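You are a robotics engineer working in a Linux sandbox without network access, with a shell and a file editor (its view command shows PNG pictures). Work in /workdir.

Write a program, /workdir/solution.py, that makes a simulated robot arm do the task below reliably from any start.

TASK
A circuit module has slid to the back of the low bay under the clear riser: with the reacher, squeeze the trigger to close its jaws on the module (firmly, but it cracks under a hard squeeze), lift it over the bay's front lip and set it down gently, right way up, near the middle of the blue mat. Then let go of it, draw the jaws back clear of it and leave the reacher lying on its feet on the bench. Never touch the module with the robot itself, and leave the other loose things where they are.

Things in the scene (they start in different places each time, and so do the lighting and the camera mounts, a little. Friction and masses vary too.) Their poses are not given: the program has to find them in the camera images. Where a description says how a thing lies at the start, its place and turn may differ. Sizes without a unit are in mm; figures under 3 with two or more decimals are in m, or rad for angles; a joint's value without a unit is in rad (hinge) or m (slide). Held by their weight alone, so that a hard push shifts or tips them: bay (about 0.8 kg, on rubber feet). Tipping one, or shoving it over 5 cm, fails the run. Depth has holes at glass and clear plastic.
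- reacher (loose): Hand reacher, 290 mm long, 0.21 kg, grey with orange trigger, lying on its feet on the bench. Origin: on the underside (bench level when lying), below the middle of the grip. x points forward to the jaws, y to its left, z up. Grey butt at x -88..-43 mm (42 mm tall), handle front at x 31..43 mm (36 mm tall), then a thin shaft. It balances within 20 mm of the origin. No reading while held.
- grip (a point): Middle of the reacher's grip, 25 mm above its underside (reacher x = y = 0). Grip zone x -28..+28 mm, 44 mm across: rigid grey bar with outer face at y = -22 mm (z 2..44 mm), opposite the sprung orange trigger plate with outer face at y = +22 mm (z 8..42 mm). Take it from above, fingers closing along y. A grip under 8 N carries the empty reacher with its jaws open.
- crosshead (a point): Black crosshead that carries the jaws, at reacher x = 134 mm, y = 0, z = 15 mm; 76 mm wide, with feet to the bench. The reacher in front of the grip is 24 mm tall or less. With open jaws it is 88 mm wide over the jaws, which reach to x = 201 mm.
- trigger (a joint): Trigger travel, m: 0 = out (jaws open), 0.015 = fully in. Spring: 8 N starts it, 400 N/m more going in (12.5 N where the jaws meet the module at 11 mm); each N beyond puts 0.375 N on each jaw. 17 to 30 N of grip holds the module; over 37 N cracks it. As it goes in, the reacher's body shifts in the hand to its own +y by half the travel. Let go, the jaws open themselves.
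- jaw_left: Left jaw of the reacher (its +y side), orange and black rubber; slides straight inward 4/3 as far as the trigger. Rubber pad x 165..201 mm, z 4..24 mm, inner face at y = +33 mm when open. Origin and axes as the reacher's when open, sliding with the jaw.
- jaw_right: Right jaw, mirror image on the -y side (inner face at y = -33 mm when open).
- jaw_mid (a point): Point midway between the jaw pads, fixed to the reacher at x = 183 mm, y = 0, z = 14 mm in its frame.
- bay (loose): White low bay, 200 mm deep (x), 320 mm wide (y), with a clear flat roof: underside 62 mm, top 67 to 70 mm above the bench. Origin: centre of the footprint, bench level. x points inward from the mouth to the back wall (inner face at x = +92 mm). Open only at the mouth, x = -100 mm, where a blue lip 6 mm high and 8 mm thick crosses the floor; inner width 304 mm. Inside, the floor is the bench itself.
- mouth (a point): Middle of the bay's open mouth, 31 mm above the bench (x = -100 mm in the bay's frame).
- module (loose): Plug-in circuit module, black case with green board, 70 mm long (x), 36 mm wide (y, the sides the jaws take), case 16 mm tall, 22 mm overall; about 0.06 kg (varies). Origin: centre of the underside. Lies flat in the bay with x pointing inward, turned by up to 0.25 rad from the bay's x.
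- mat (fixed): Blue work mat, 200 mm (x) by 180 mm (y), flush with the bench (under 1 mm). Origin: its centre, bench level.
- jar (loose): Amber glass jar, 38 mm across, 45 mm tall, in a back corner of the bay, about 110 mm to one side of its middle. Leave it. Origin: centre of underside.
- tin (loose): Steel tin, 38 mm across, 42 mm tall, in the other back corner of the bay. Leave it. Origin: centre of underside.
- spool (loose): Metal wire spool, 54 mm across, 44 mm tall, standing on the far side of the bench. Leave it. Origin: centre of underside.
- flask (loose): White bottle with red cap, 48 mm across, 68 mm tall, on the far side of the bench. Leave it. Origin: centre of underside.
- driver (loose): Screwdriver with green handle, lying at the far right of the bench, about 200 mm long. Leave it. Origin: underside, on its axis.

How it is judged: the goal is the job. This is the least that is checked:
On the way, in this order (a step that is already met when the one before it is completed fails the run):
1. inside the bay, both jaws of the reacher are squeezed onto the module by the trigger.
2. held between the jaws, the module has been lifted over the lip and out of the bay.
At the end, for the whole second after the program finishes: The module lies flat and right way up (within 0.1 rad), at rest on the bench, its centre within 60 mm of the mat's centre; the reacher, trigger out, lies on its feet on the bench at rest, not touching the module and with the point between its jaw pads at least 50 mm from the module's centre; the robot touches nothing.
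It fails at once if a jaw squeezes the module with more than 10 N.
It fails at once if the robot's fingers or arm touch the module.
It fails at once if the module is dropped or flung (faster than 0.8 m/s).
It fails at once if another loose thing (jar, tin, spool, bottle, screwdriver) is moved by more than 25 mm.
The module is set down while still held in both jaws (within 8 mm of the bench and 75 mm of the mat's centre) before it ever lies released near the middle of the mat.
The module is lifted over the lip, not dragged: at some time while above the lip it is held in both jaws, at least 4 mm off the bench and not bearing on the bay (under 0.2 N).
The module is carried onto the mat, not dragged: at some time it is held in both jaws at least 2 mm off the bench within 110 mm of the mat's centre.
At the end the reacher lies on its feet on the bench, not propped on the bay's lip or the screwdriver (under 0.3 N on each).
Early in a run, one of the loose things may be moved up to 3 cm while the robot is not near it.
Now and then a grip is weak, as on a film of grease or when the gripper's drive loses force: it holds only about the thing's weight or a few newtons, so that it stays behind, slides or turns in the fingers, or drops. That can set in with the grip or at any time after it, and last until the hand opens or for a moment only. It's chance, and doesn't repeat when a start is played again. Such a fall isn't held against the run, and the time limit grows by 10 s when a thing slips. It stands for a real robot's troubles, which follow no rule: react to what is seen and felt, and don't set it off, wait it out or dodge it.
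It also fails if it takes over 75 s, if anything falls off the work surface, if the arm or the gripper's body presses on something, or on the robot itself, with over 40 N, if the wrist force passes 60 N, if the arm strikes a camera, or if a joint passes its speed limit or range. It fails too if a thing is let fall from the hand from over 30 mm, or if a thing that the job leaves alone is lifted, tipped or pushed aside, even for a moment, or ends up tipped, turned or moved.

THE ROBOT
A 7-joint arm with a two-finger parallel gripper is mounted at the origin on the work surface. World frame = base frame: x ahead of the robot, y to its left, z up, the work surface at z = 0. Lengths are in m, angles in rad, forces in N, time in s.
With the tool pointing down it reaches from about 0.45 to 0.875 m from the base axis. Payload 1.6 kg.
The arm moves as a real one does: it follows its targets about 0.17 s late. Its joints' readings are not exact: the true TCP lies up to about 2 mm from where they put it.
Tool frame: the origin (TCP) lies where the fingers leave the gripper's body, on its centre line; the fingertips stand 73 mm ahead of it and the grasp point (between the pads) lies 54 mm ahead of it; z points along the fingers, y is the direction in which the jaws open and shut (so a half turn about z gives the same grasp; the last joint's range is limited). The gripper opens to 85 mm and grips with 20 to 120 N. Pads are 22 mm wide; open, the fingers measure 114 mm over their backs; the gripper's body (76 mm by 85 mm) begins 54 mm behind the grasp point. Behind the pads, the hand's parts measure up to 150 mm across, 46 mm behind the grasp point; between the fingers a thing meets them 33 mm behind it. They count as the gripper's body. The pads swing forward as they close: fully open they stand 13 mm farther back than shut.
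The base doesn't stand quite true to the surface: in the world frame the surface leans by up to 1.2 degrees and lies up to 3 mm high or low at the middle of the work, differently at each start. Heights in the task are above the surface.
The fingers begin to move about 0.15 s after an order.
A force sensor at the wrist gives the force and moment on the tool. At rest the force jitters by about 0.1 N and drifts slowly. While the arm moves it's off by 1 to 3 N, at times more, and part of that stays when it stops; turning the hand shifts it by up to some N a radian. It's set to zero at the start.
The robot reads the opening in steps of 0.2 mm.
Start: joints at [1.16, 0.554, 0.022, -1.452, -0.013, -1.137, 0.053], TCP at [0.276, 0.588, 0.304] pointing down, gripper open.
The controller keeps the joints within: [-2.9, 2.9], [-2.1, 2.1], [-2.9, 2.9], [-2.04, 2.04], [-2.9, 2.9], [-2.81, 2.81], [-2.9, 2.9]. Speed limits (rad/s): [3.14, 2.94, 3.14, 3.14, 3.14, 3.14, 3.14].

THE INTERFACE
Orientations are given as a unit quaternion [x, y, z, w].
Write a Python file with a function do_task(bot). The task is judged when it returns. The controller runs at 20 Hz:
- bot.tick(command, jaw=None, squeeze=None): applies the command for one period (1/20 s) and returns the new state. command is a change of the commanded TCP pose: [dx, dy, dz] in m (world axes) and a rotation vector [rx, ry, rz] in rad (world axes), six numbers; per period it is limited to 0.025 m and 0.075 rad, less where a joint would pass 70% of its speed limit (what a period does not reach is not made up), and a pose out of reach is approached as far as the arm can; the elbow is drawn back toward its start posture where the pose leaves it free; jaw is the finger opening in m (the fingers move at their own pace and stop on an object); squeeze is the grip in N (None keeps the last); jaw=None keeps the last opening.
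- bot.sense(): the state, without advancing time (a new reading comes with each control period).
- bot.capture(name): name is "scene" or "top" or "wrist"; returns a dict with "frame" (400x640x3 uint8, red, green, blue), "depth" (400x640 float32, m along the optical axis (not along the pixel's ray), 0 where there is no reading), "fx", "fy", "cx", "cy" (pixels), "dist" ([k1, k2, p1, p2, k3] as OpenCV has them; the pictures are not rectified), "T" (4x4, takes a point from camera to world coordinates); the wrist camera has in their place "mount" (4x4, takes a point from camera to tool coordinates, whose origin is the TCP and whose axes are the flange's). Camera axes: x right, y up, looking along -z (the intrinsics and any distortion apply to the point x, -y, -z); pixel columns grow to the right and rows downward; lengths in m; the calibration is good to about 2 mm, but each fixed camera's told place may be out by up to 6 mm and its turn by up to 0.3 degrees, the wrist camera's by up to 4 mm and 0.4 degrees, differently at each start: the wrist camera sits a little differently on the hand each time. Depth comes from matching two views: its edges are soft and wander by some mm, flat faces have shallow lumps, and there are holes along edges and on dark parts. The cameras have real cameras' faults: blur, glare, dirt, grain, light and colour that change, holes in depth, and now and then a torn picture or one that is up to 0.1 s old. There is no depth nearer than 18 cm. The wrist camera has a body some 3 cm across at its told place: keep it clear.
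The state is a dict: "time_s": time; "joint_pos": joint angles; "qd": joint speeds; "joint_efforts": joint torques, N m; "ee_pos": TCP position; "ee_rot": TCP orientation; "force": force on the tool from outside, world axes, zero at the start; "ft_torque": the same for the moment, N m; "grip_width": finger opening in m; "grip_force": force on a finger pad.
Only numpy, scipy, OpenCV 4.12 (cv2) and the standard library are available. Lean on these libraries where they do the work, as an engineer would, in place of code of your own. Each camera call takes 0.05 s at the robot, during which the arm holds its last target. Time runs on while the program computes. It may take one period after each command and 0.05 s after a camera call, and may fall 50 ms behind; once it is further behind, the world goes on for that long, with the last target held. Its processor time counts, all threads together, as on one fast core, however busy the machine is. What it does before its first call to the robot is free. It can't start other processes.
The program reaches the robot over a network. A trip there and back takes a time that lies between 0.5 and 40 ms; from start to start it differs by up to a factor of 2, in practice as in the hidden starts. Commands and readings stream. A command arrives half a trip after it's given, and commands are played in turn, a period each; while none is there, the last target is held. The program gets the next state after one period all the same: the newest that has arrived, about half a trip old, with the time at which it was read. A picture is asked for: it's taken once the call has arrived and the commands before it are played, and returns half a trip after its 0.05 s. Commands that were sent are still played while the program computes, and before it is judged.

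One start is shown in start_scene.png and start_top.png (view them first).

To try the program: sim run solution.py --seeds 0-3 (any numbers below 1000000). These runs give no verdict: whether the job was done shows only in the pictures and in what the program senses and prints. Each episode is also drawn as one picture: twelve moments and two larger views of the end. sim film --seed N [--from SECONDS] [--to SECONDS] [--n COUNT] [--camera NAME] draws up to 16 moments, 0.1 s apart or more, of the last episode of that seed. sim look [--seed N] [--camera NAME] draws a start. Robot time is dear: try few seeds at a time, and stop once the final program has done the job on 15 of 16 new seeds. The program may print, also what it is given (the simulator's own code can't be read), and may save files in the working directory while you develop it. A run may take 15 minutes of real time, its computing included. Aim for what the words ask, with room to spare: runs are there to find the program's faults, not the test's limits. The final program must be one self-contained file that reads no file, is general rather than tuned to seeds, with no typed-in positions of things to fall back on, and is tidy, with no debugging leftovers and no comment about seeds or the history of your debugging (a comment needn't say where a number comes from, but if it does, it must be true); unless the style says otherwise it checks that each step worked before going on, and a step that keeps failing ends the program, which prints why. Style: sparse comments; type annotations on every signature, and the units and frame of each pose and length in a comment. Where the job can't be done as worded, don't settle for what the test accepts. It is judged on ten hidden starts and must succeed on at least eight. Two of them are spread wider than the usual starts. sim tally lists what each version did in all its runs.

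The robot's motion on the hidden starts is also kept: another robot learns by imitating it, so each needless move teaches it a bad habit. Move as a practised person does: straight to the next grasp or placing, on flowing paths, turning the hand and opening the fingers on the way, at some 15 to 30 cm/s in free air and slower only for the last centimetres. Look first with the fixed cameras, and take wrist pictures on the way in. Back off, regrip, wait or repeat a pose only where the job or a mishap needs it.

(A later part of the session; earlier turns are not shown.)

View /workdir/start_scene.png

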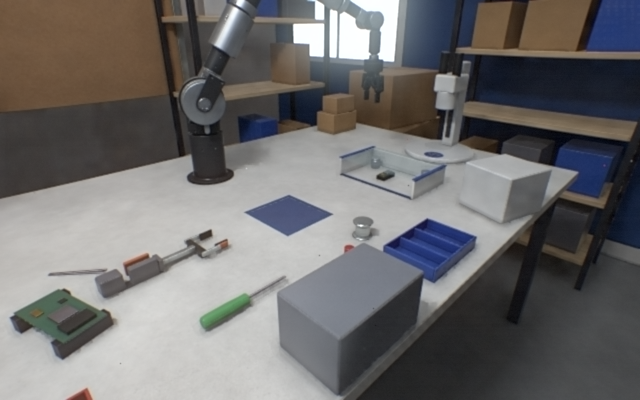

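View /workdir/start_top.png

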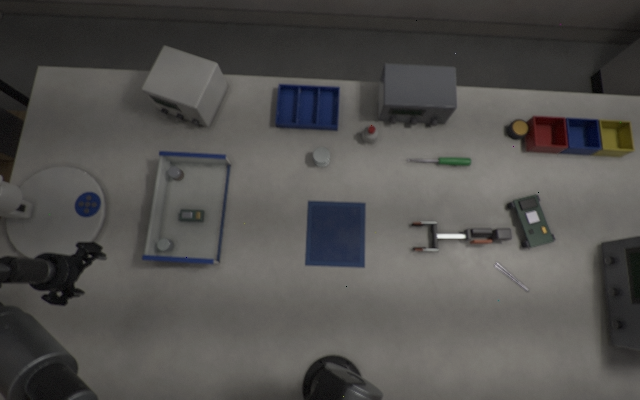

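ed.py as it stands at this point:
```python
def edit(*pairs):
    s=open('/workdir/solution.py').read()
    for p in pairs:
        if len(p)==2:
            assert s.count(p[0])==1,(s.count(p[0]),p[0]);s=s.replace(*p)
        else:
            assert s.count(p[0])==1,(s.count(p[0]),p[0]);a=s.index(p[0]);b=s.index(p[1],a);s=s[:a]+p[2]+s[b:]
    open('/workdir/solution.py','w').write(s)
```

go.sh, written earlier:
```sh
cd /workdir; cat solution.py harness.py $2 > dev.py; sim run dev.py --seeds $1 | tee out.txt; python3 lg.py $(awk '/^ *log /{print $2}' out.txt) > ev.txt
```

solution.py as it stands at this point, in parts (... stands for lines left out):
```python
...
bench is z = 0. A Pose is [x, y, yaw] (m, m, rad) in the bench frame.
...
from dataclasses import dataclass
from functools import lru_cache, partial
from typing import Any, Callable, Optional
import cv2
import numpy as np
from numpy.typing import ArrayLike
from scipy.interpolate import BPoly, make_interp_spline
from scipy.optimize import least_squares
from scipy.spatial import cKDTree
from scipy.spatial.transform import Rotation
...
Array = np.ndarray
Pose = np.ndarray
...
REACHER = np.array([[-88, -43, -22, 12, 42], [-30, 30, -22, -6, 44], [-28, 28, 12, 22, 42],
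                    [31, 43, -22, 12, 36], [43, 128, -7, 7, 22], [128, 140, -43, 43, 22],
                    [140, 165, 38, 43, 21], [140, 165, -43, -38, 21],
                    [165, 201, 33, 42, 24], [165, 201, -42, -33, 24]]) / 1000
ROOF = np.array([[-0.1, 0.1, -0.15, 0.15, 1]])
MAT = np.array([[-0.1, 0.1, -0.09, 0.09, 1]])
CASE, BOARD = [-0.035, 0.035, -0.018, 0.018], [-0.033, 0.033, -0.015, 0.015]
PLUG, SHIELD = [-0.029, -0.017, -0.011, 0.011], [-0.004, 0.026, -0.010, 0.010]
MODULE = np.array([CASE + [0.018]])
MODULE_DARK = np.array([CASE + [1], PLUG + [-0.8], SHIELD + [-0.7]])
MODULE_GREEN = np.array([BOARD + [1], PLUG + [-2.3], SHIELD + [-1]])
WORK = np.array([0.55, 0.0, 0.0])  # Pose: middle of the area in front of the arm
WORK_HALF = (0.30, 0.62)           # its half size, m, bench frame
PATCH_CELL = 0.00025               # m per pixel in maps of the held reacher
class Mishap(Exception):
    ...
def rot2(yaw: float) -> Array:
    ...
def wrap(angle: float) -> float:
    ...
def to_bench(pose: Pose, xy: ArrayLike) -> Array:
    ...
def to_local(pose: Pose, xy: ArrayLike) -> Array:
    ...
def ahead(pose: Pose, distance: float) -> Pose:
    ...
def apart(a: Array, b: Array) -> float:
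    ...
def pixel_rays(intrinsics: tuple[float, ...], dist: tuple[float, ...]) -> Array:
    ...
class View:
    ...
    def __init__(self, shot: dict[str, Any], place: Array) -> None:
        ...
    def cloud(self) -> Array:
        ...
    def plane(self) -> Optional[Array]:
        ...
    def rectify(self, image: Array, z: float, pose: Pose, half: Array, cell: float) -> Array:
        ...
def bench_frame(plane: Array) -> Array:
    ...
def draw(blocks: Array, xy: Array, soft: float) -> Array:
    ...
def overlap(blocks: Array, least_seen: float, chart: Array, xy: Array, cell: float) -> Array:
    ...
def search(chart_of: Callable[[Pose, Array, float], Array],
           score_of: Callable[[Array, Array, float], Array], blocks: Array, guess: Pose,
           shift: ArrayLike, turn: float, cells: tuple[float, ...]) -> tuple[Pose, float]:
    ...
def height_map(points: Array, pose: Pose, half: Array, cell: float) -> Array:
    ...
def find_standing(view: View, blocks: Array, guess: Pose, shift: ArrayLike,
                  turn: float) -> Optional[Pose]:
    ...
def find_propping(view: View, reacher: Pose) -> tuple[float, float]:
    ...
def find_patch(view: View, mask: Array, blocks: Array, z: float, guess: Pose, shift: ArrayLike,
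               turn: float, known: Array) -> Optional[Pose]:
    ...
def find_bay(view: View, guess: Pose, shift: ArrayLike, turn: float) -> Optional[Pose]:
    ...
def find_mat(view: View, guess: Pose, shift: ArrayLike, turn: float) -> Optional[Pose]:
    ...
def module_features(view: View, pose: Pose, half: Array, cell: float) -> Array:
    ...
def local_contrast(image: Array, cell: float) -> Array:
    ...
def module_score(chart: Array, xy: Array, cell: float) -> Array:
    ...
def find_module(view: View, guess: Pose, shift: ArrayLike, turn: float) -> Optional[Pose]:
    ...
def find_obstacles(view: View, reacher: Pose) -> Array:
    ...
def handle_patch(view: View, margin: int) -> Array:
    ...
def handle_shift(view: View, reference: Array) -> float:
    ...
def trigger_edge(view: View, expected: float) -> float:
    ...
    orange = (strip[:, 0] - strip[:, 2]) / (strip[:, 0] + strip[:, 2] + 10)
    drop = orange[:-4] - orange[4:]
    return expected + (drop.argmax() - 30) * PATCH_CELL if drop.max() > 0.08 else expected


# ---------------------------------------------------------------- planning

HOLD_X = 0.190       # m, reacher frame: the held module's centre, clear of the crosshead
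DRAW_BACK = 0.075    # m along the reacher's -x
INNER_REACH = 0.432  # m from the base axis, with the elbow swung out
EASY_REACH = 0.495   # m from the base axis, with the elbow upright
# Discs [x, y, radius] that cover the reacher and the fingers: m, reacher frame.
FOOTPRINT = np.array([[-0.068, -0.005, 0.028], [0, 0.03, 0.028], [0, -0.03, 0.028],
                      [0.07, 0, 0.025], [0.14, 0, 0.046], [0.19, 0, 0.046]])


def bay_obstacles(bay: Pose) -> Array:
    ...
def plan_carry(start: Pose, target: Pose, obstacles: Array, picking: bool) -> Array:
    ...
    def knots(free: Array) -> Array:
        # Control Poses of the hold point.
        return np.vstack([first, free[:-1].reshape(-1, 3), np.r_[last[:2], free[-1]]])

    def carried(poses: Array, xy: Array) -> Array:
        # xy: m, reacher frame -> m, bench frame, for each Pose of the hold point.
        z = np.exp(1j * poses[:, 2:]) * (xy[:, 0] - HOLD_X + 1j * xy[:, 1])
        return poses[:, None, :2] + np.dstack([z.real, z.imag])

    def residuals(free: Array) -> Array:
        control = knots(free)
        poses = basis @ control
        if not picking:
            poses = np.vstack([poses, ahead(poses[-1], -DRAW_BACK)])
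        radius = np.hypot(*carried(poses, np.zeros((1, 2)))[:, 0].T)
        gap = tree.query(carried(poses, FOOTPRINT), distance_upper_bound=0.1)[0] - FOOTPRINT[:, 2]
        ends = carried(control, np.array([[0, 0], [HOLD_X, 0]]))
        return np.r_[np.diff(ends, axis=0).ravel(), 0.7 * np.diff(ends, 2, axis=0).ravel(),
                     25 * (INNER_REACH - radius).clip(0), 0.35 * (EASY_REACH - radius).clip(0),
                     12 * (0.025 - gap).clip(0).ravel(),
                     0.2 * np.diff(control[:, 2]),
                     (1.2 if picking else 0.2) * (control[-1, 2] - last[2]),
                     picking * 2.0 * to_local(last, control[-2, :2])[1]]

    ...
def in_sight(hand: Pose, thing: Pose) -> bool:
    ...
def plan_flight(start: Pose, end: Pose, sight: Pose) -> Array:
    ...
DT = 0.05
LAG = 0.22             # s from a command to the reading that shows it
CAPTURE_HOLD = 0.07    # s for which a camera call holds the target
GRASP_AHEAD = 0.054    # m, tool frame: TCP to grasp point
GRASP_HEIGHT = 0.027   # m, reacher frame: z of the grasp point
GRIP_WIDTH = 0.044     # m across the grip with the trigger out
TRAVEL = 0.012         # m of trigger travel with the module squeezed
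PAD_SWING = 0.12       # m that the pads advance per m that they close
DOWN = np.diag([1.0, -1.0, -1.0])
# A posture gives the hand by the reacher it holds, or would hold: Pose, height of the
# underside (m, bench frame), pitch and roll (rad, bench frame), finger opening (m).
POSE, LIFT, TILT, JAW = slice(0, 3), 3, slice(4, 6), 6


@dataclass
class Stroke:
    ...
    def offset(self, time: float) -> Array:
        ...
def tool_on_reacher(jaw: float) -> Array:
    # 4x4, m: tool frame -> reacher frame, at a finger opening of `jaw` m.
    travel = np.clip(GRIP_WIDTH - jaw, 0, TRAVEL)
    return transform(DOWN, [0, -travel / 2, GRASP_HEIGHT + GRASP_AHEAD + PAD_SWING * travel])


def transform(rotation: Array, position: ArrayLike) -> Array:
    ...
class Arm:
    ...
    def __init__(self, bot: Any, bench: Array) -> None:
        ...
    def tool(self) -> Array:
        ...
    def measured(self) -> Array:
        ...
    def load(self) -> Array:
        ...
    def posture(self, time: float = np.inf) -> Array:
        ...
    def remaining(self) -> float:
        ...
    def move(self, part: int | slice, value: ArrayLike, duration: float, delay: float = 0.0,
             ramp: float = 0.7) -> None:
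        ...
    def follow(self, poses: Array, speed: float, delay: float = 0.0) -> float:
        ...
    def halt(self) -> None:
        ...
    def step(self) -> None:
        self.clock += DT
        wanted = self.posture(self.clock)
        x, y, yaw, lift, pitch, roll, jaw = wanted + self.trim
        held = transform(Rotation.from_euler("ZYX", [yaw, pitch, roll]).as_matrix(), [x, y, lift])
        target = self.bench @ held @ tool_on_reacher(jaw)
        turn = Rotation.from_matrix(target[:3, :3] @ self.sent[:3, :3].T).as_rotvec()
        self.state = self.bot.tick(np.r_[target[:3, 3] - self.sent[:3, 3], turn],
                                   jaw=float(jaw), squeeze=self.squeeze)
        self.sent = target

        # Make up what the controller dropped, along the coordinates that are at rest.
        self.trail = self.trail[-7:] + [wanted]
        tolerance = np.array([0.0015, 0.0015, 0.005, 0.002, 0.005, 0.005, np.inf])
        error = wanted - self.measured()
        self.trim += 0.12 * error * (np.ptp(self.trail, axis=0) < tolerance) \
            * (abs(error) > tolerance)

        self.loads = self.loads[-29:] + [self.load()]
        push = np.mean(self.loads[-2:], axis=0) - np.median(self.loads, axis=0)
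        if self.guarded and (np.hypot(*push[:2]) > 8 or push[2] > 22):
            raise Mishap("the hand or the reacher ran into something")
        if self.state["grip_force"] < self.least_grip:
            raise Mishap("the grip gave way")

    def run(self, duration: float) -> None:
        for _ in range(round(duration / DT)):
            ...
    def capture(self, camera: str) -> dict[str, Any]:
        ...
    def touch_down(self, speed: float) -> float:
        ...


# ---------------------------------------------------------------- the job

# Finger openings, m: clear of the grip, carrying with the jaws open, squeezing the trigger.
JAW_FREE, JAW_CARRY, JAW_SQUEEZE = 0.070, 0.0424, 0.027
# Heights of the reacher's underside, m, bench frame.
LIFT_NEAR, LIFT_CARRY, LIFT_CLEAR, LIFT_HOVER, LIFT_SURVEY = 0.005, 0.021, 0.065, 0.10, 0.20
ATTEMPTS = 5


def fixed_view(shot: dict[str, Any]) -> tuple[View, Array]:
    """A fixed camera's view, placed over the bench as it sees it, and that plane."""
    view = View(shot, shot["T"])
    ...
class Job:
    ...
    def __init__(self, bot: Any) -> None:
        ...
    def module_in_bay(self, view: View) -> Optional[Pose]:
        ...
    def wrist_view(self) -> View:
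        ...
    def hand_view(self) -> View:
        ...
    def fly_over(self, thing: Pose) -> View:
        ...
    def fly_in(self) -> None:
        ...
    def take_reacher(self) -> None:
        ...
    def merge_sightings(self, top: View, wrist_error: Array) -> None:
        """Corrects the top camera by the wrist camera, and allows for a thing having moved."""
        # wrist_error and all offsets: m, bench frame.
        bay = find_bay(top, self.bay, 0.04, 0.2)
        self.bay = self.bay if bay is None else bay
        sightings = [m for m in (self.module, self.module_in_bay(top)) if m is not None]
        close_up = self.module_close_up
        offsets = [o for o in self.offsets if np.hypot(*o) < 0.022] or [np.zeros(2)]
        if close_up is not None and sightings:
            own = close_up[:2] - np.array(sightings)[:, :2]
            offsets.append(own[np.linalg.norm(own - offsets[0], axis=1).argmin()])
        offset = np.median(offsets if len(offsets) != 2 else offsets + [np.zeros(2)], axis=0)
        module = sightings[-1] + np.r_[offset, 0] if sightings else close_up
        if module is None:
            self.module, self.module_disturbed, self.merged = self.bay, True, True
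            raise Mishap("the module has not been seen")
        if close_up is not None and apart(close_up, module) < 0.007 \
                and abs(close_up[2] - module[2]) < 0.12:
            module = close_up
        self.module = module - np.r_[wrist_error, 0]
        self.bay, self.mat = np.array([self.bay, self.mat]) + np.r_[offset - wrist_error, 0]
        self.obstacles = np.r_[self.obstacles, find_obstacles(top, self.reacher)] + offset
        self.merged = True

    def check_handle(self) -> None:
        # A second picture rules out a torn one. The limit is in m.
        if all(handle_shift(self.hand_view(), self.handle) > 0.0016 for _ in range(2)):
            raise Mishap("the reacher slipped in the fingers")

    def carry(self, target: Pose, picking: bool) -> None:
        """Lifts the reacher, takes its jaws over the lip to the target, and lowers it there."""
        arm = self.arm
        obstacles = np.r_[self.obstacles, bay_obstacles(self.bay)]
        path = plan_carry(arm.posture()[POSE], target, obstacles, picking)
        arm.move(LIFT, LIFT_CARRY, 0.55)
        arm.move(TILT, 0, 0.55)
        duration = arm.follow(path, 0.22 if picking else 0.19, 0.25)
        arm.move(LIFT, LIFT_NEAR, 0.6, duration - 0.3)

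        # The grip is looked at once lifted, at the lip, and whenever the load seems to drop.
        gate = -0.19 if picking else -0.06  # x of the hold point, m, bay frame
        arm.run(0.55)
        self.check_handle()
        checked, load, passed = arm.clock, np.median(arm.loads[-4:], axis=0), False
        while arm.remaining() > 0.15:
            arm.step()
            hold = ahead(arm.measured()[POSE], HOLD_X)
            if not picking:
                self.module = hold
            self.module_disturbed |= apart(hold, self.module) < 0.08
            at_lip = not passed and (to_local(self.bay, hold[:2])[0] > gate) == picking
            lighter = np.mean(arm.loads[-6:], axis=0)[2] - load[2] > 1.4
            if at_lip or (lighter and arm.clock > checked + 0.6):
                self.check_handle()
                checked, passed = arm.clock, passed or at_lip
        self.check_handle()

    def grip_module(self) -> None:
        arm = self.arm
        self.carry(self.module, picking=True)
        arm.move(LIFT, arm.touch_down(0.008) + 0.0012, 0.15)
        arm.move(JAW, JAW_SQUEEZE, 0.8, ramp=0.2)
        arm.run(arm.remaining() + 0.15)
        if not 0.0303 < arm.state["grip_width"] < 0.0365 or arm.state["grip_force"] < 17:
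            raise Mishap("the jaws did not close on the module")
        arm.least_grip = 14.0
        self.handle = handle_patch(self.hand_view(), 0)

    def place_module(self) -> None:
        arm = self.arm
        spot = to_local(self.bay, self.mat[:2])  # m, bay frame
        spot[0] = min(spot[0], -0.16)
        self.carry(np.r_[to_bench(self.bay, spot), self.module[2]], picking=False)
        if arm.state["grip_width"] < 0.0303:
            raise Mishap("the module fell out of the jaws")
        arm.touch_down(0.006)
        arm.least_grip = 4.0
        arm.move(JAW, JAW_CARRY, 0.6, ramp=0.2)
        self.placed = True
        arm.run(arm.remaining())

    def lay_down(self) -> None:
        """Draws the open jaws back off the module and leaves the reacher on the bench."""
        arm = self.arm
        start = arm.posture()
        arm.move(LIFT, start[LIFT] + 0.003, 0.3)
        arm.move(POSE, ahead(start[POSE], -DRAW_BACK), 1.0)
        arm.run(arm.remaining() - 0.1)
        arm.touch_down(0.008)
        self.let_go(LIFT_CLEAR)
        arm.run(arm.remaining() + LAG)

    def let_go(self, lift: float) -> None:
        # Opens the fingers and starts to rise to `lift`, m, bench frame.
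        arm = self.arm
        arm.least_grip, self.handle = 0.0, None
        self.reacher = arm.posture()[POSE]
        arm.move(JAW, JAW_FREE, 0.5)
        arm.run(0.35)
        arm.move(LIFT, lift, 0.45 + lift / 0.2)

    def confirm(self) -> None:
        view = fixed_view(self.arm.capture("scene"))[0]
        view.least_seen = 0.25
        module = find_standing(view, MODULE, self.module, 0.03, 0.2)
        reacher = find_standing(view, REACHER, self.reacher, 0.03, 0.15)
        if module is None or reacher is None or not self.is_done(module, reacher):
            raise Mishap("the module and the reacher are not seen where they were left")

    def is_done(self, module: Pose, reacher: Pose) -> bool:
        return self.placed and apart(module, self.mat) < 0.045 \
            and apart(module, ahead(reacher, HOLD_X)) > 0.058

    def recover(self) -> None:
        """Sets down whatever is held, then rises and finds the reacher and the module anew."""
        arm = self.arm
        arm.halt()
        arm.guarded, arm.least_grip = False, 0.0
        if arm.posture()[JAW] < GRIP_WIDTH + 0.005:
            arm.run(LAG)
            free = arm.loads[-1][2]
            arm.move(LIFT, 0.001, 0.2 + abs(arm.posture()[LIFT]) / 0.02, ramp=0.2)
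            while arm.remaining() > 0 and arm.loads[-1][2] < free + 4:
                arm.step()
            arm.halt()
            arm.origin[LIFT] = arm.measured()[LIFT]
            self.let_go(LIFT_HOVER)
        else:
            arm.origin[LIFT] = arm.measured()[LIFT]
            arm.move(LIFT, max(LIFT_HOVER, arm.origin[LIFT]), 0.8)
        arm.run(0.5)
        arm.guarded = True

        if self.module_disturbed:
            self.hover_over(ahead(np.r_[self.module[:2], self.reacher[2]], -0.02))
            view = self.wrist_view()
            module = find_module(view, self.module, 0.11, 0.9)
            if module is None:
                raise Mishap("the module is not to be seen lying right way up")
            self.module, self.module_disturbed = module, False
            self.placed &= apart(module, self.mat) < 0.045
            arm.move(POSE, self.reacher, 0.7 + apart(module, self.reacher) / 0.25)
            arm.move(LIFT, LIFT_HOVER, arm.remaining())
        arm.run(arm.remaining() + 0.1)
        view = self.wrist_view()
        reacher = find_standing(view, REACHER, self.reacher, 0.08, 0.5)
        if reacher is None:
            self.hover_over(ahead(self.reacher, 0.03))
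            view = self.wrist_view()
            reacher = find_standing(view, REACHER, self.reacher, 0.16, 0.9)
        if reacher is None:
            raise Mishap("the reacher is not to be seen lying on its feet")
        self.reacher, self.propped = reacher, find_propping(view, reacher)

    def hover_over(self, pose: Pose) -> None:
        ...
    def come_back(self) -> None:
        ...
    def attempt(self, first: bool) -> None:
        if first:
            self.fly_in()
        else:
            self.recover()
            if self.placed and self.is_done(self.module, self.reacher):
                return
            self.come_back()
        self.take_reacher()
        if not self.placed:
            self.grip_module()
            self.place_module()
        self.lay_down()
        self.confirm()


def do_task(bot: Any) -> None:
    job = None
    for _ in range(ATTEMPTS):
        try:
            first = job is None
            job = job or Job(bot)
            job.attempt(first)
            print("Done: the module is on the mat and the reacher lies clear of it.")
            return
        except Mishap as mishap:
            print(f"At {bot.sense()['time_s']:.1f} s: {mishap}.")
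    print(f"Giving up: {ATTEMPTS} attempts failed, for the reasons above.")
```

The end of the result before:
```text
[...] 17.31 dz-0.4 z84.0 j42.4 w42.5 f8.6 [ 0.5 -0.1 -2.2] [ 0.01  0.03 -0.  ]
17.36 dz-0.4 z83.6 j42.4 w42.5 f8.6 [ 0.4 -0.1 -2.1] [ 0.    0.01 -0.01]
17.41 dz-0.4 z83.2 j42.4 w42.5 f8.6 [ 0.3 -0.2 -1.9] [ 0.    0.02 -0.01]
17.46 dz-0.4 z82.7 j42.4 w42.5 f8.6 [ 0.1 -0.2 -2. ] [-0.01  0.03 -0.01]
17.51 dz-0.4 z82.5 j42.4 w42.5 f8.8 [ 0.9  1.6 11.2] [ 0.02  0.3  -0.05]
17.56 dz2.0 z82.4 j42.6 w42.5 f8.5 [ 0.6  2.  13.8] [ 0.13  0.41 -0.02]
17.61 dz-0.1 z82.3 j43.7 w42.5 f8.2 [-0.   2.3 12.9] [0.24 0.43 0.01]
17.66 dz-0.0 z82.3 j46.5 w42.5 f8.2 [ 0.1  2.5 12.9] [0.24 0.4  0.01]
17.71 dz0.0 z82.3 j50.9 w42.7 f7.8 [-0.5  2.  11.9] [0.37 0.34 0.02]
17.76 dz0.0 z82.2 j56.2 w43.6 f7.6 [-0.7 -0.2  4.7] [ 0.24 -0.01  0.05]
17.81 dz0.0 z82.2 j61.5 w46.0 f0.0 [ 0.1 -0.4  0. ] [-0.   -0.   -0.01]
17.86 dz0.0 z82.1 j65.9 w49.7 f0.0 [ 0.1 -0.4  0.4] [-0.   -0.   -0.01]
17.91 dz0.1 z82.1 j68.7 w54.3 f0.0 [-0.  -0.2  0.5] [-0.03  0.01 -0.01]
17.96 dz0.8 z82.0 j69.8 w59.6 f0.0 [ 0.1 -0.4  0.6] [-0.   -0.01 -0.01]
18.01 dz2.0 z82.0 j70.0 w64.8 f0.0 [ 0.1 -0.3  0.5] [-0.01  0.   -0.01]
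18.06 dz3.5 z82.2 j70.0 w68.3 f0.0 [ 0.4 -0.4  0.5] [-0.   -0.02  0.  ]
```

```bash
cd /workdir; python3 - <<'E'
from ed import edit
edit(
("HOLD_X = 0.190 ","EASY_REACH =",'''JAW_X = 0.183        # m, reacher frame: the point between the jaw pads
SET_BACK = 0.007     # m along the module's -x to where the jaws take it, clear of the crosshead
DRAW_BACK = 0.075    # m along the reacher's -x
INNER_REACH = 0.413  # m from the base axis, with the elbow swung far out
NEAR_REACH = 0.44    # m from the base axis, with the elbow swung a little
'''),
("""                     25 * (INNER_REACH - radius).clip(0), 0.35 * (EASY_REACH - radius).clip(0),
                     12 *""","""                     25 * (INNER_REACH - radius).clip(0), 3 * (NEAR_REACH - radius).clip(0),
                     0.35 * (EASY_REACH - radius).clip(0), 12 *"""),
("(1.2 if picking else 0.2)","(0.9 if picking else 0.2)"),
("# Control Poses of the hold point.","# Control Poses of the point between the jaws."),
("for each Pose of the hold point.","for each Pose of the point between the jaws."),
("PAD_SWING = 0.12       # m that the pads advance per m that they close\n",""),
("    return transform(DOWN, [0, -travel / 2, GRASP_HEIGHT + GRASP_AHEAD + PAD_SWING * travel])",
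"""    swing = np.interp(jaw, [0.032, 0.0424, 0.058], [0.0012, 0, -0.003])  # of the pads, m, tool z
    return transform(DOWN, [0, -travel / 2, GRASP_HEIGHT + GRASP_AHEAD + swing])"""),
("self.trail[-7:]","self.trail[-11:]"),
("0.005, 0.021, 0.065, 0.10","0.005, 0.021, 0.08, 0.10"),
("        sightings = [m for m in (self.module, self.module_in_bay(top)) if m is not None]\n","        latest = self.module_in_bay(top)\n        sightings = [pose for pose in (self.module, latest) if pose is not None]\n"),
("sightings[-1] + np.r_[offset, 0] if sightings else close_up","close_up if latest is None else latest + np.r_[offset, 0]"),
("    def carry(self","    def let_go",'''    def carry(self, target: Pose, picking: bool) -> None:
        """Lifts the reacher, takes its jaws over the lip to the target, and lowers it there."""
        arm = self.arm
        start = arm.posture()
        obstacles = np.r_[self.obstacles, bay_obstacles(self.bay)]
        path = plan_carry(start[POSE], ahead(target, -SET_BACK), obstacles, picking)
        floor = 0.0 if picking else max(start[LIFT] - 0.0015, 0.0)  # m, bench frame
        astride = picking and not any(self.propped) and np.ptp(path[:, :2], axis=0).max() < 0.02
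        arm.move(LIFT, floor + (LIFT_NEAR if astride else LIFT_CARRY), 0.55)
        arm.move(TILT, 0, 0.55)
        duration = arm.follow(path, 0.22 if picking else 0.19, 0.25)
        arm.move(LIFT, floor + LIFT_NEAR, 0.6, duration - (0.6 if astride else 0.3))

        # The grip is looked at once lifted, at the lip, and whenever the load seems to change.
        gate = -0.19 if picking else -0.06  # x of the jaws, m, bay frame
        arm.run(0.55)
        self.check_handle()
        checked, load, passed = arm.clock, np.median(arm.loads[-4:], axis=0), astride
        while arm.remaining() > 0.15:
            arm.step()
            jaws = ahead(arm.measured()[POSE], JAW_X)
            if not picking:
                self.module = ahead(jaws, SET_BACK)
            self.module_disturbed |= apart(jaws, self.module) < 0.08
            at_lip = not passed and (to_local(self.bay, jaws[:2])[0] > gate) == picking
            change = abs(np.mean(arm.loads[-6:], axis=0) - load)
            if at_lip or ((change > [2.5, 2.5, 1.4, 0.09]).any() and arm.clock > checked + 0.5):
                self.check_handle()
                checked, passed = arm.clock, passed or at_lip
                load = np.median(arm.loads[-10:], axis=0)
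        self.check_handle()

    def grip_module(self) -> None:
        arm = self.arm
        self.carry(self.module, picking=True)
        self.module_disturbed = True
        arm.move(LIFT, arm.touch_down(0.007) + 0.0012, 0.1)
        arm.move(JAW, JAW_SQUEEZE, 0.8, ramp=0.2)
        arm.run(arm.remaining() + 0.1)
        if not JAW_EMPTY < arm.state["grip_width"] < 0.0365 or arm.state["grip_force"] < 17:
            raise Mishap("the jaws did not close on the module")
        arm.least_grip = 14.0
        self.handle = handle_patch(self.hand_view(), 0)

    def place_module(self) -> None:
        arm = self.arm
        spot = to_local(self.bay, self.mat[:2])  # m, bay frame
        spot[0] = min(spot[0], -0.16)
        self.carry(np.r_[to_bench(self.bay, spot), arm.posture()[2]], picking=False)
        if arm.state["grip_width"] < JAW_EMPTY:
            raise Mishap("the module fell out of the jaws")
        arm.touch_down(0.006)
        arm.least_grip = 4.0
        arm.move(JAW, JAW_CARRY, 0.6, ramp=0.2)
        self.placed = True
        arm.run(arm.remaining())

    def lay_down(self) -> None:
        """Draws the open jaws back off the module and leaves the reacher on the bench."""
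        arm = self.arm
        start = arm.posture()
        arm.move(LIFT, max(start[LIFT] + 0.001, 0.003), 0.3)
        arm.move(POSE, ahead(start[POSE], -DRAW_BACK), 1.0)
        arm.run(arm.remaining() - 0.1)
        arm.touch_down(0.006)
        self.let_go(LIFT_CLEAR)
        arm.run(arm.remaining() + LAG)

'''),
("""        if arm.state["grip_width"] < JAW_EMPTY:
            raise Mishap("the module fell out of the jaws")
""",""),
("""            raise Mishap("the grip gave way")
""","""            raise Mishap("the grip gave way")
        if self.state["grip_width"] < JAW_EMPTY and self.least_grip:
            raise Mishap("the reacher's jaws are shut on nothing")
"""),
("if not JAW_EMPTY < arm.state[\"grip_width\"] < 0.0365 or","if arm.state[\"grip_width\"] > 0.0365 or"),
("DOWN = np.diag","JAW_EMPTY = 0.0302     # m of finger opening under which the reacher's jaws hold nothing\nDOWN = np.diag"),
("    def confirm(self)","        if self.module_disturbed:",'''    def confirm(self) -> None:
        close_up = self.wrist_view()
        reacher = find_standing(close_up, REACHER, self.reacher, 0.03, 0.15)
        scene = fixed_view(self.arm.capture("scene"))[0]
        scene.least_seen = 0.25
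        module = find_standing(scene, MODULE, self.module, 0.03, 0.2)
        if module is None or reacher is None or not self.is_done(module, reacher) \\
                or any(find_propping(close_up, reacher)):
            raise Mishap("the module and the reacher are not seen lying as they were left")

    def is_done(self, module: Pose, reacher: Pose) -> bool:
        # Distances in m along the bench.
        return self.placed and apart(module, self.mat) < 0.045 \\
            and apart(module, ahead(reacher, JAW_X)) > 0.062

    def release(self) -> None:
        """Stops, sets down whatever is still held, and starts to rise."""
        arm = self.arm
        arm.halt()
        arm.guarded, arm.least_grip = False, 0.0
        if arm.posture()[JAW] < GRIP_WIDTH + 0.005:
            arm.run(LAG)
            free = arm.loads[-1][2]
            arm.move(LIFT, 0.001, 0.2 + abs(arm.posture()[LIFT]) / 0.02, ramp=0.2)
            while arm.remaining() > 0 and arm.loads[-1][2] < free + 6 \\
                    and arm.state["grip_force"] > 0.5:
                arm.step()
            arm.halt()
            arm.origin[LIFT] = arm.measured()[LIFT]
            self.let_go(LIFT_HOVER)
        else:
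            arm.origin[LIFT] = min(arm.measured()[LIFT], arm.origin[LIFT] + 0.02)
            arm.move(LIFT, max(LIFT_HOVER, arm.origin[LIFT]), 0.8)
        arm.run(0.5)
        arm.guarded = True

    def survey(self) -> None:
        """Finds the reacher anew with the wrist camera, and the module if it may have moved."""
        arm = self.arm
'''),
("            self.recover()\n            if self.placed and self.is_done(self.module, self.reacher):","            self.survey()\n            if self.is_done(self.module, self.reacher) and not any(self.propped):"),
("""s: {mishap}.")
""","""s: {mishap}.")
            if job is not None:
                job.release()
"""),
)
s=open('solution.py').read().replace('HOLD_X','JAW_X');open('solution.py','w').write(s)
E
cat > inj.py <<'E'
_F=dict(t0=None,on=False,done=False)
def _inject(s,jaw):
    h=int(abs(_R['pics'][0][2]['T']).sum()*1e6)%100000
    phase,delay,hide={81893:(.043,1.7,True),15908:(.028,1.15,False),88467:(.028,.8,True),19079:(.028,2.0,False)}[h]
    t=s.b.sense()['time_s']
    if _F['t0'] is None and jaw<phase:_F['t0']=t
    if jaw>.046 and _F['on']:_F['on']=False;_F['done']=True
    if _F['t0'] and not _F['done'] and t>_F['t0']+delay:
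        if not _F['on']:print('fault at',round(t,2));_F['st']=s.b.sense()
        _F['on']=True;_F['hide']=hide;return max(jaw,.0443)
    return jaw
_tk=_Bot.tick;_se=_Bot.sense
def _mask(r):
    return dict(r,grip_force=_F['st']['grip_force']) if _F['on'] and _F['hide'] else r
_Bot.tick=lambda s,*a,**k:_mask(_tk(s,*a,**k));_Bot.sense=lambda s:_mask(_se(s))
E
sh go.sh 1,13,5,9 inj.py; awk '$1>6.7||/==/' ev.txt
```

```text
seed 1: ran (27.12 s, 0.32 s of it while the program computed)
  peaks (forces smoothed over 0.04 s; joint_speed as a share of its limit): {'wrist_N': 8.32, 'joint_speed': 0.26}
  printed:
    fault at 7.58
    At 8.2 s: the reacher slipped in the fingers.
    Done: the module is on the mat and the reacher lies clear of it.
    log 81893
seed 13: ran (32.41 s, 0.26 s of it while the program computed)
  peaks (forces smoothed over 0.04 s; joint_speed as a share of its limit): {'wrist_N': 13.73, 'joint_speed': 0.26}
  printed:
    fault at 12.67
    At 12.9 s: the grip gave way.
    Done: the module is on the mat and the reacher lies clear of it.
    log 15908
seed 5: ran (33.93 s, 0.29 s of it while the program computed)
  peaks (forces smoothed over 0.04 s; joint_speed as a share of its limit): {'wrist_N': 14.43, 'joint_speed': 0.25}
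  printed:
    fault at 12.56
    At 13.5 s: the reacher slipped in the fingers.
    Done: the module is on the mat and the reacher lies clear of it.
    log 88467
seed 9: ran (32.17 s, 0.31 s of it while the program computed)
  peaks (forces smoothed over 0.04 s; joint_speed as a share of its limit): {'wrist_N': 12.9, 'joint_speed': 0.24}
  printed:
    fault at 13.08
    At 13.3 s: the grip gave way.
    Done: the module is on the mat and the reacher lies clear of it.
    log 19079
seed 1 drawn, picture: /workdir/pics/film_29_1.png
seed 5 drawn, picture: /workdir/pics/film_29_5.png
seed 9 drawn, picture: /workdir/pics/film_29_9.png
seed 13 drawn, picture: /workdir/pics/film_29_13.png
4 run
== 81893
7.12 handle_shift 0.0 5ms
8.11 handle_shift 4.51 3ms
8.24 handle_shift 5.86 6ms
11.23 search REACHER [ 0.5973 -0.0789  1.7083] 0.97 53ms
11.37 search REACHER [ 0.5973 -0.0789  1.7083] 0.97 39ms
13.25 plan_carry rmin 0.601 dyaw -0.00 end [0.6065 0.1689 1.7188] 23ms
13.94 handle_shift 0.0 5ms
14.53 handle_shift 0.0 6ms
15.66 handle_shift 0.0 6ms
16.86 touch_down -1.6 trim [ 0.3  0.   0.  -1.   0.   0.   0. ] 54ms
17.85 grip_module (0.0316, 24.0) 280ms
17.85 plan_carry rmin 0.556 dyaw 0.12 end [ 0.5285 -0.1829  1.8427] 23ms
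18.53 handle_shift 0.0 5ms
19.12 handle_shift 0.25 5ms
21.05 handle_shift 0.0 4ms
21.85 touch_down 1.7 trim [ 0.3  0.   0.  -1.   0.   0.   0. ] 31ms
24.10 touch_down 0.1 trim [ 0.3  0.   0.  -1.   0.   0.   0. ] 32ms
25.59 search REACHER [ 0.5467 -0.2557  1.8427] 0.96 35ms
25.68 search MODULE [0.478  0.001  1.8455] 0.95 19ms
== 15908
6.73 handle_shift 0.0 4ms
8.35 handle_shift 0.0 5ms
9.88 handle_shift 0.0 7ms
10.82 touch_down 0.3 trim [ 0.  -0.9 -0.7 -0.5  0.   0.   0. ] 40ms
11.79 grip_module (0.0318, 23.8) 345ms
11.79 plan_carry rmin 0.413 dyaw 0.20 end [ 0.4499 -0.1448  1.6033] 44ms
12.47 handle_shift 0.0 6ms
15.83 search MODULE_GREEN [0.4242 0.3433 1.4399] 0.80 23ms
17.51 search REACHER [0.4202 0.1401 1.5464] 0.96 54ms
17.68 search REACHER [0.4202 0.1401 1.5464] 0.96 43ms
19.54 plan_carry rmin 0.433 dyaw 0.03 end [0.4051 0.1542 1.4712] 27ms
20.22 handle_shift 0.0 4ms
20.38 handle_shift 0.0 7ms
21.36 handle_shift 0.0 6ms
22.21 touch_down -0.0 trim [-0.2 -0.9  0.  -1.5  0.   0.   0. ] 39ms
23.18 grip_module (0.0318, 23.0) 247ms
23.18 plan_carry rmin 0.433 dyaw 0.16 end [ 0.4548 -0.1447  1.6274] 42ms
23.85 handle_shift 0.0 6ms
24.22 handle_shift 0.0 7ms
26.14 handle_shift 0.0 5ms
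27.09 touch_down -0.0 trim [-0.2 -0.9  0.6 -1.5  0.   0.   0. ] 39ms
29.49 touch_down -1.3 trim [-0.2 -0.9  0.6 -1.1  0.   0.   0. ] 43ms
30.96 search REACHER [ 0.4618 -0.2174  1.6075] 0.96 43ms
31.02 search MODULE [0.4404 0.0456 1.6305] 0.93 19ms
== 88467
7.32 handle_shift 0.0 5ms
8.60 handle_shift 0.0 6ms
10.03 handle_shift 0.0 7ms
11.08 touch_down -0.2 trim [-0.2 -0.9 -0.7 -0.7  0.   0.   0. ] 48ms
12.06 grip_module (0.0316, 23.9) 332ms
12.06 plan_carry rmin 0.425 dyaw 0.09 end [ 0.4604 -0.1493  1.426 ] 30ms
12.74 handle_shift 0.0 5ms
13.38 handle_shift inf 7ms
13.51 handle_shift inf 6ms
17.89 search MODULE_GREEN [0.4735 0.221  1.5723] 0.73 29ms
19.98 search REACHER [ 0.466  -0.0505  1.4541] 0.97 59ms
20.11 search REACHER [ 0.466  -0.0505  1.4541] 0.97 43ms
21.99 plan_carry rmin 0.469 dyaw 0.00 end [0.4746 0.031  1.5765] 19ms
22.68 handle_shift 0.0 3ms
22.85 handle_shift 0.0 6ms
23.73 handle_shift 0.0 6ms
23.88 touch_down 4.8 trim [ 0.2 -0.9 -0.7 -1.6  0.   0.   0. ] 7ms
24.87 grip_module (0.0316, 23.8) 192ms
24.87 plan_carry rmin 0.476 dyaw 0.01 end [ 0.4905 -0.1514  1.5817] 21ms
25.55 handle_shift 0.0 5ms
26.03 handle_shift 0.0 5ms
27.16 handle_shift 0.0 7ms
27.21 touch_down 10.5 trim [ 0.2 -0.9 -0.7 -1.6  0.   0.   0. ] 1ms
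30.96 touch_down -1.4 trim [ 0.2 -0.9 -0.7 -1.6  0.   0.   0. ] 121ms
32.44 search REACHER [ 0.4933 -0.2263  1.5817] 0.97 45ms
32.52 search MODULE [0.487  0.0381 1.5829] 0.87 15ms
== 19079
6.80 handle_shift 0.0 7ms
8.08 handle_shift 0.25 6ms
9.31 handle_shift 0.0 7ms
10.41 touch_down -0.8 trim [ 0.  -0.6  0.7 -0.6  0.   0.   0. ] 49ms
11.38 grip_module (0.0316, 23.8) 294ms
11.38 plan_carry rmin 0.514 dyaw 0.01 end [ 0.5829 -0.172   1.8917] 18ms
12.06 handle_shift 0.0 5ms
12.63 handle_shift 0.0 5ms
16.32 search MODULE_GREEN [0.4868 0.1413 1.722 ] 0.66 27ms
18.10 search REACHER [ 0.557  -0.0582  1.8885] 0.97 55ms
18.23 search REACHER [ 0.557  -0.0582  1.8885] 0.97 43ms
20.11 plan_carry rmin 0.518 dyaw 0.00 end [ 0.516  -0.0464  1.7253] 24ms
20.78 handle_shift 0.0 7ms
21.61 handle_shift 0.0 6ms
22.71 touch_down -1.6 trim [ 0.2 -1.4  0.1 -1.4  0.   0.   0. ] 49ms
23.68 grip_module (0.0316, 23.9) 220ms
23.68 plan_carry rmin 0.518 dyaw -0.01 end [ 0.5504 -0.1796  1.7151] 18ms
24.37 handle_shift 0.0 6ms
24.55 handle_shift 0.0 3ms
25.68 handle_shift 0.0 4ms
26.78 touch_down -0.8 trim [ 0.2 -1.6  0.1 -1.4  0.   0.   0. ] 45ms
29.23 touch_down -1.2 trim [ 0.2 -1.6  0.1 -1.1  0.   0.   0. ] 43ms
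30.71 search REACHER [ 0.564  -0.2534  1.6951] 0.96 35ms
30.78 search MODULE [0.5185 0.0122 1.7155] 0.93 19ms
```

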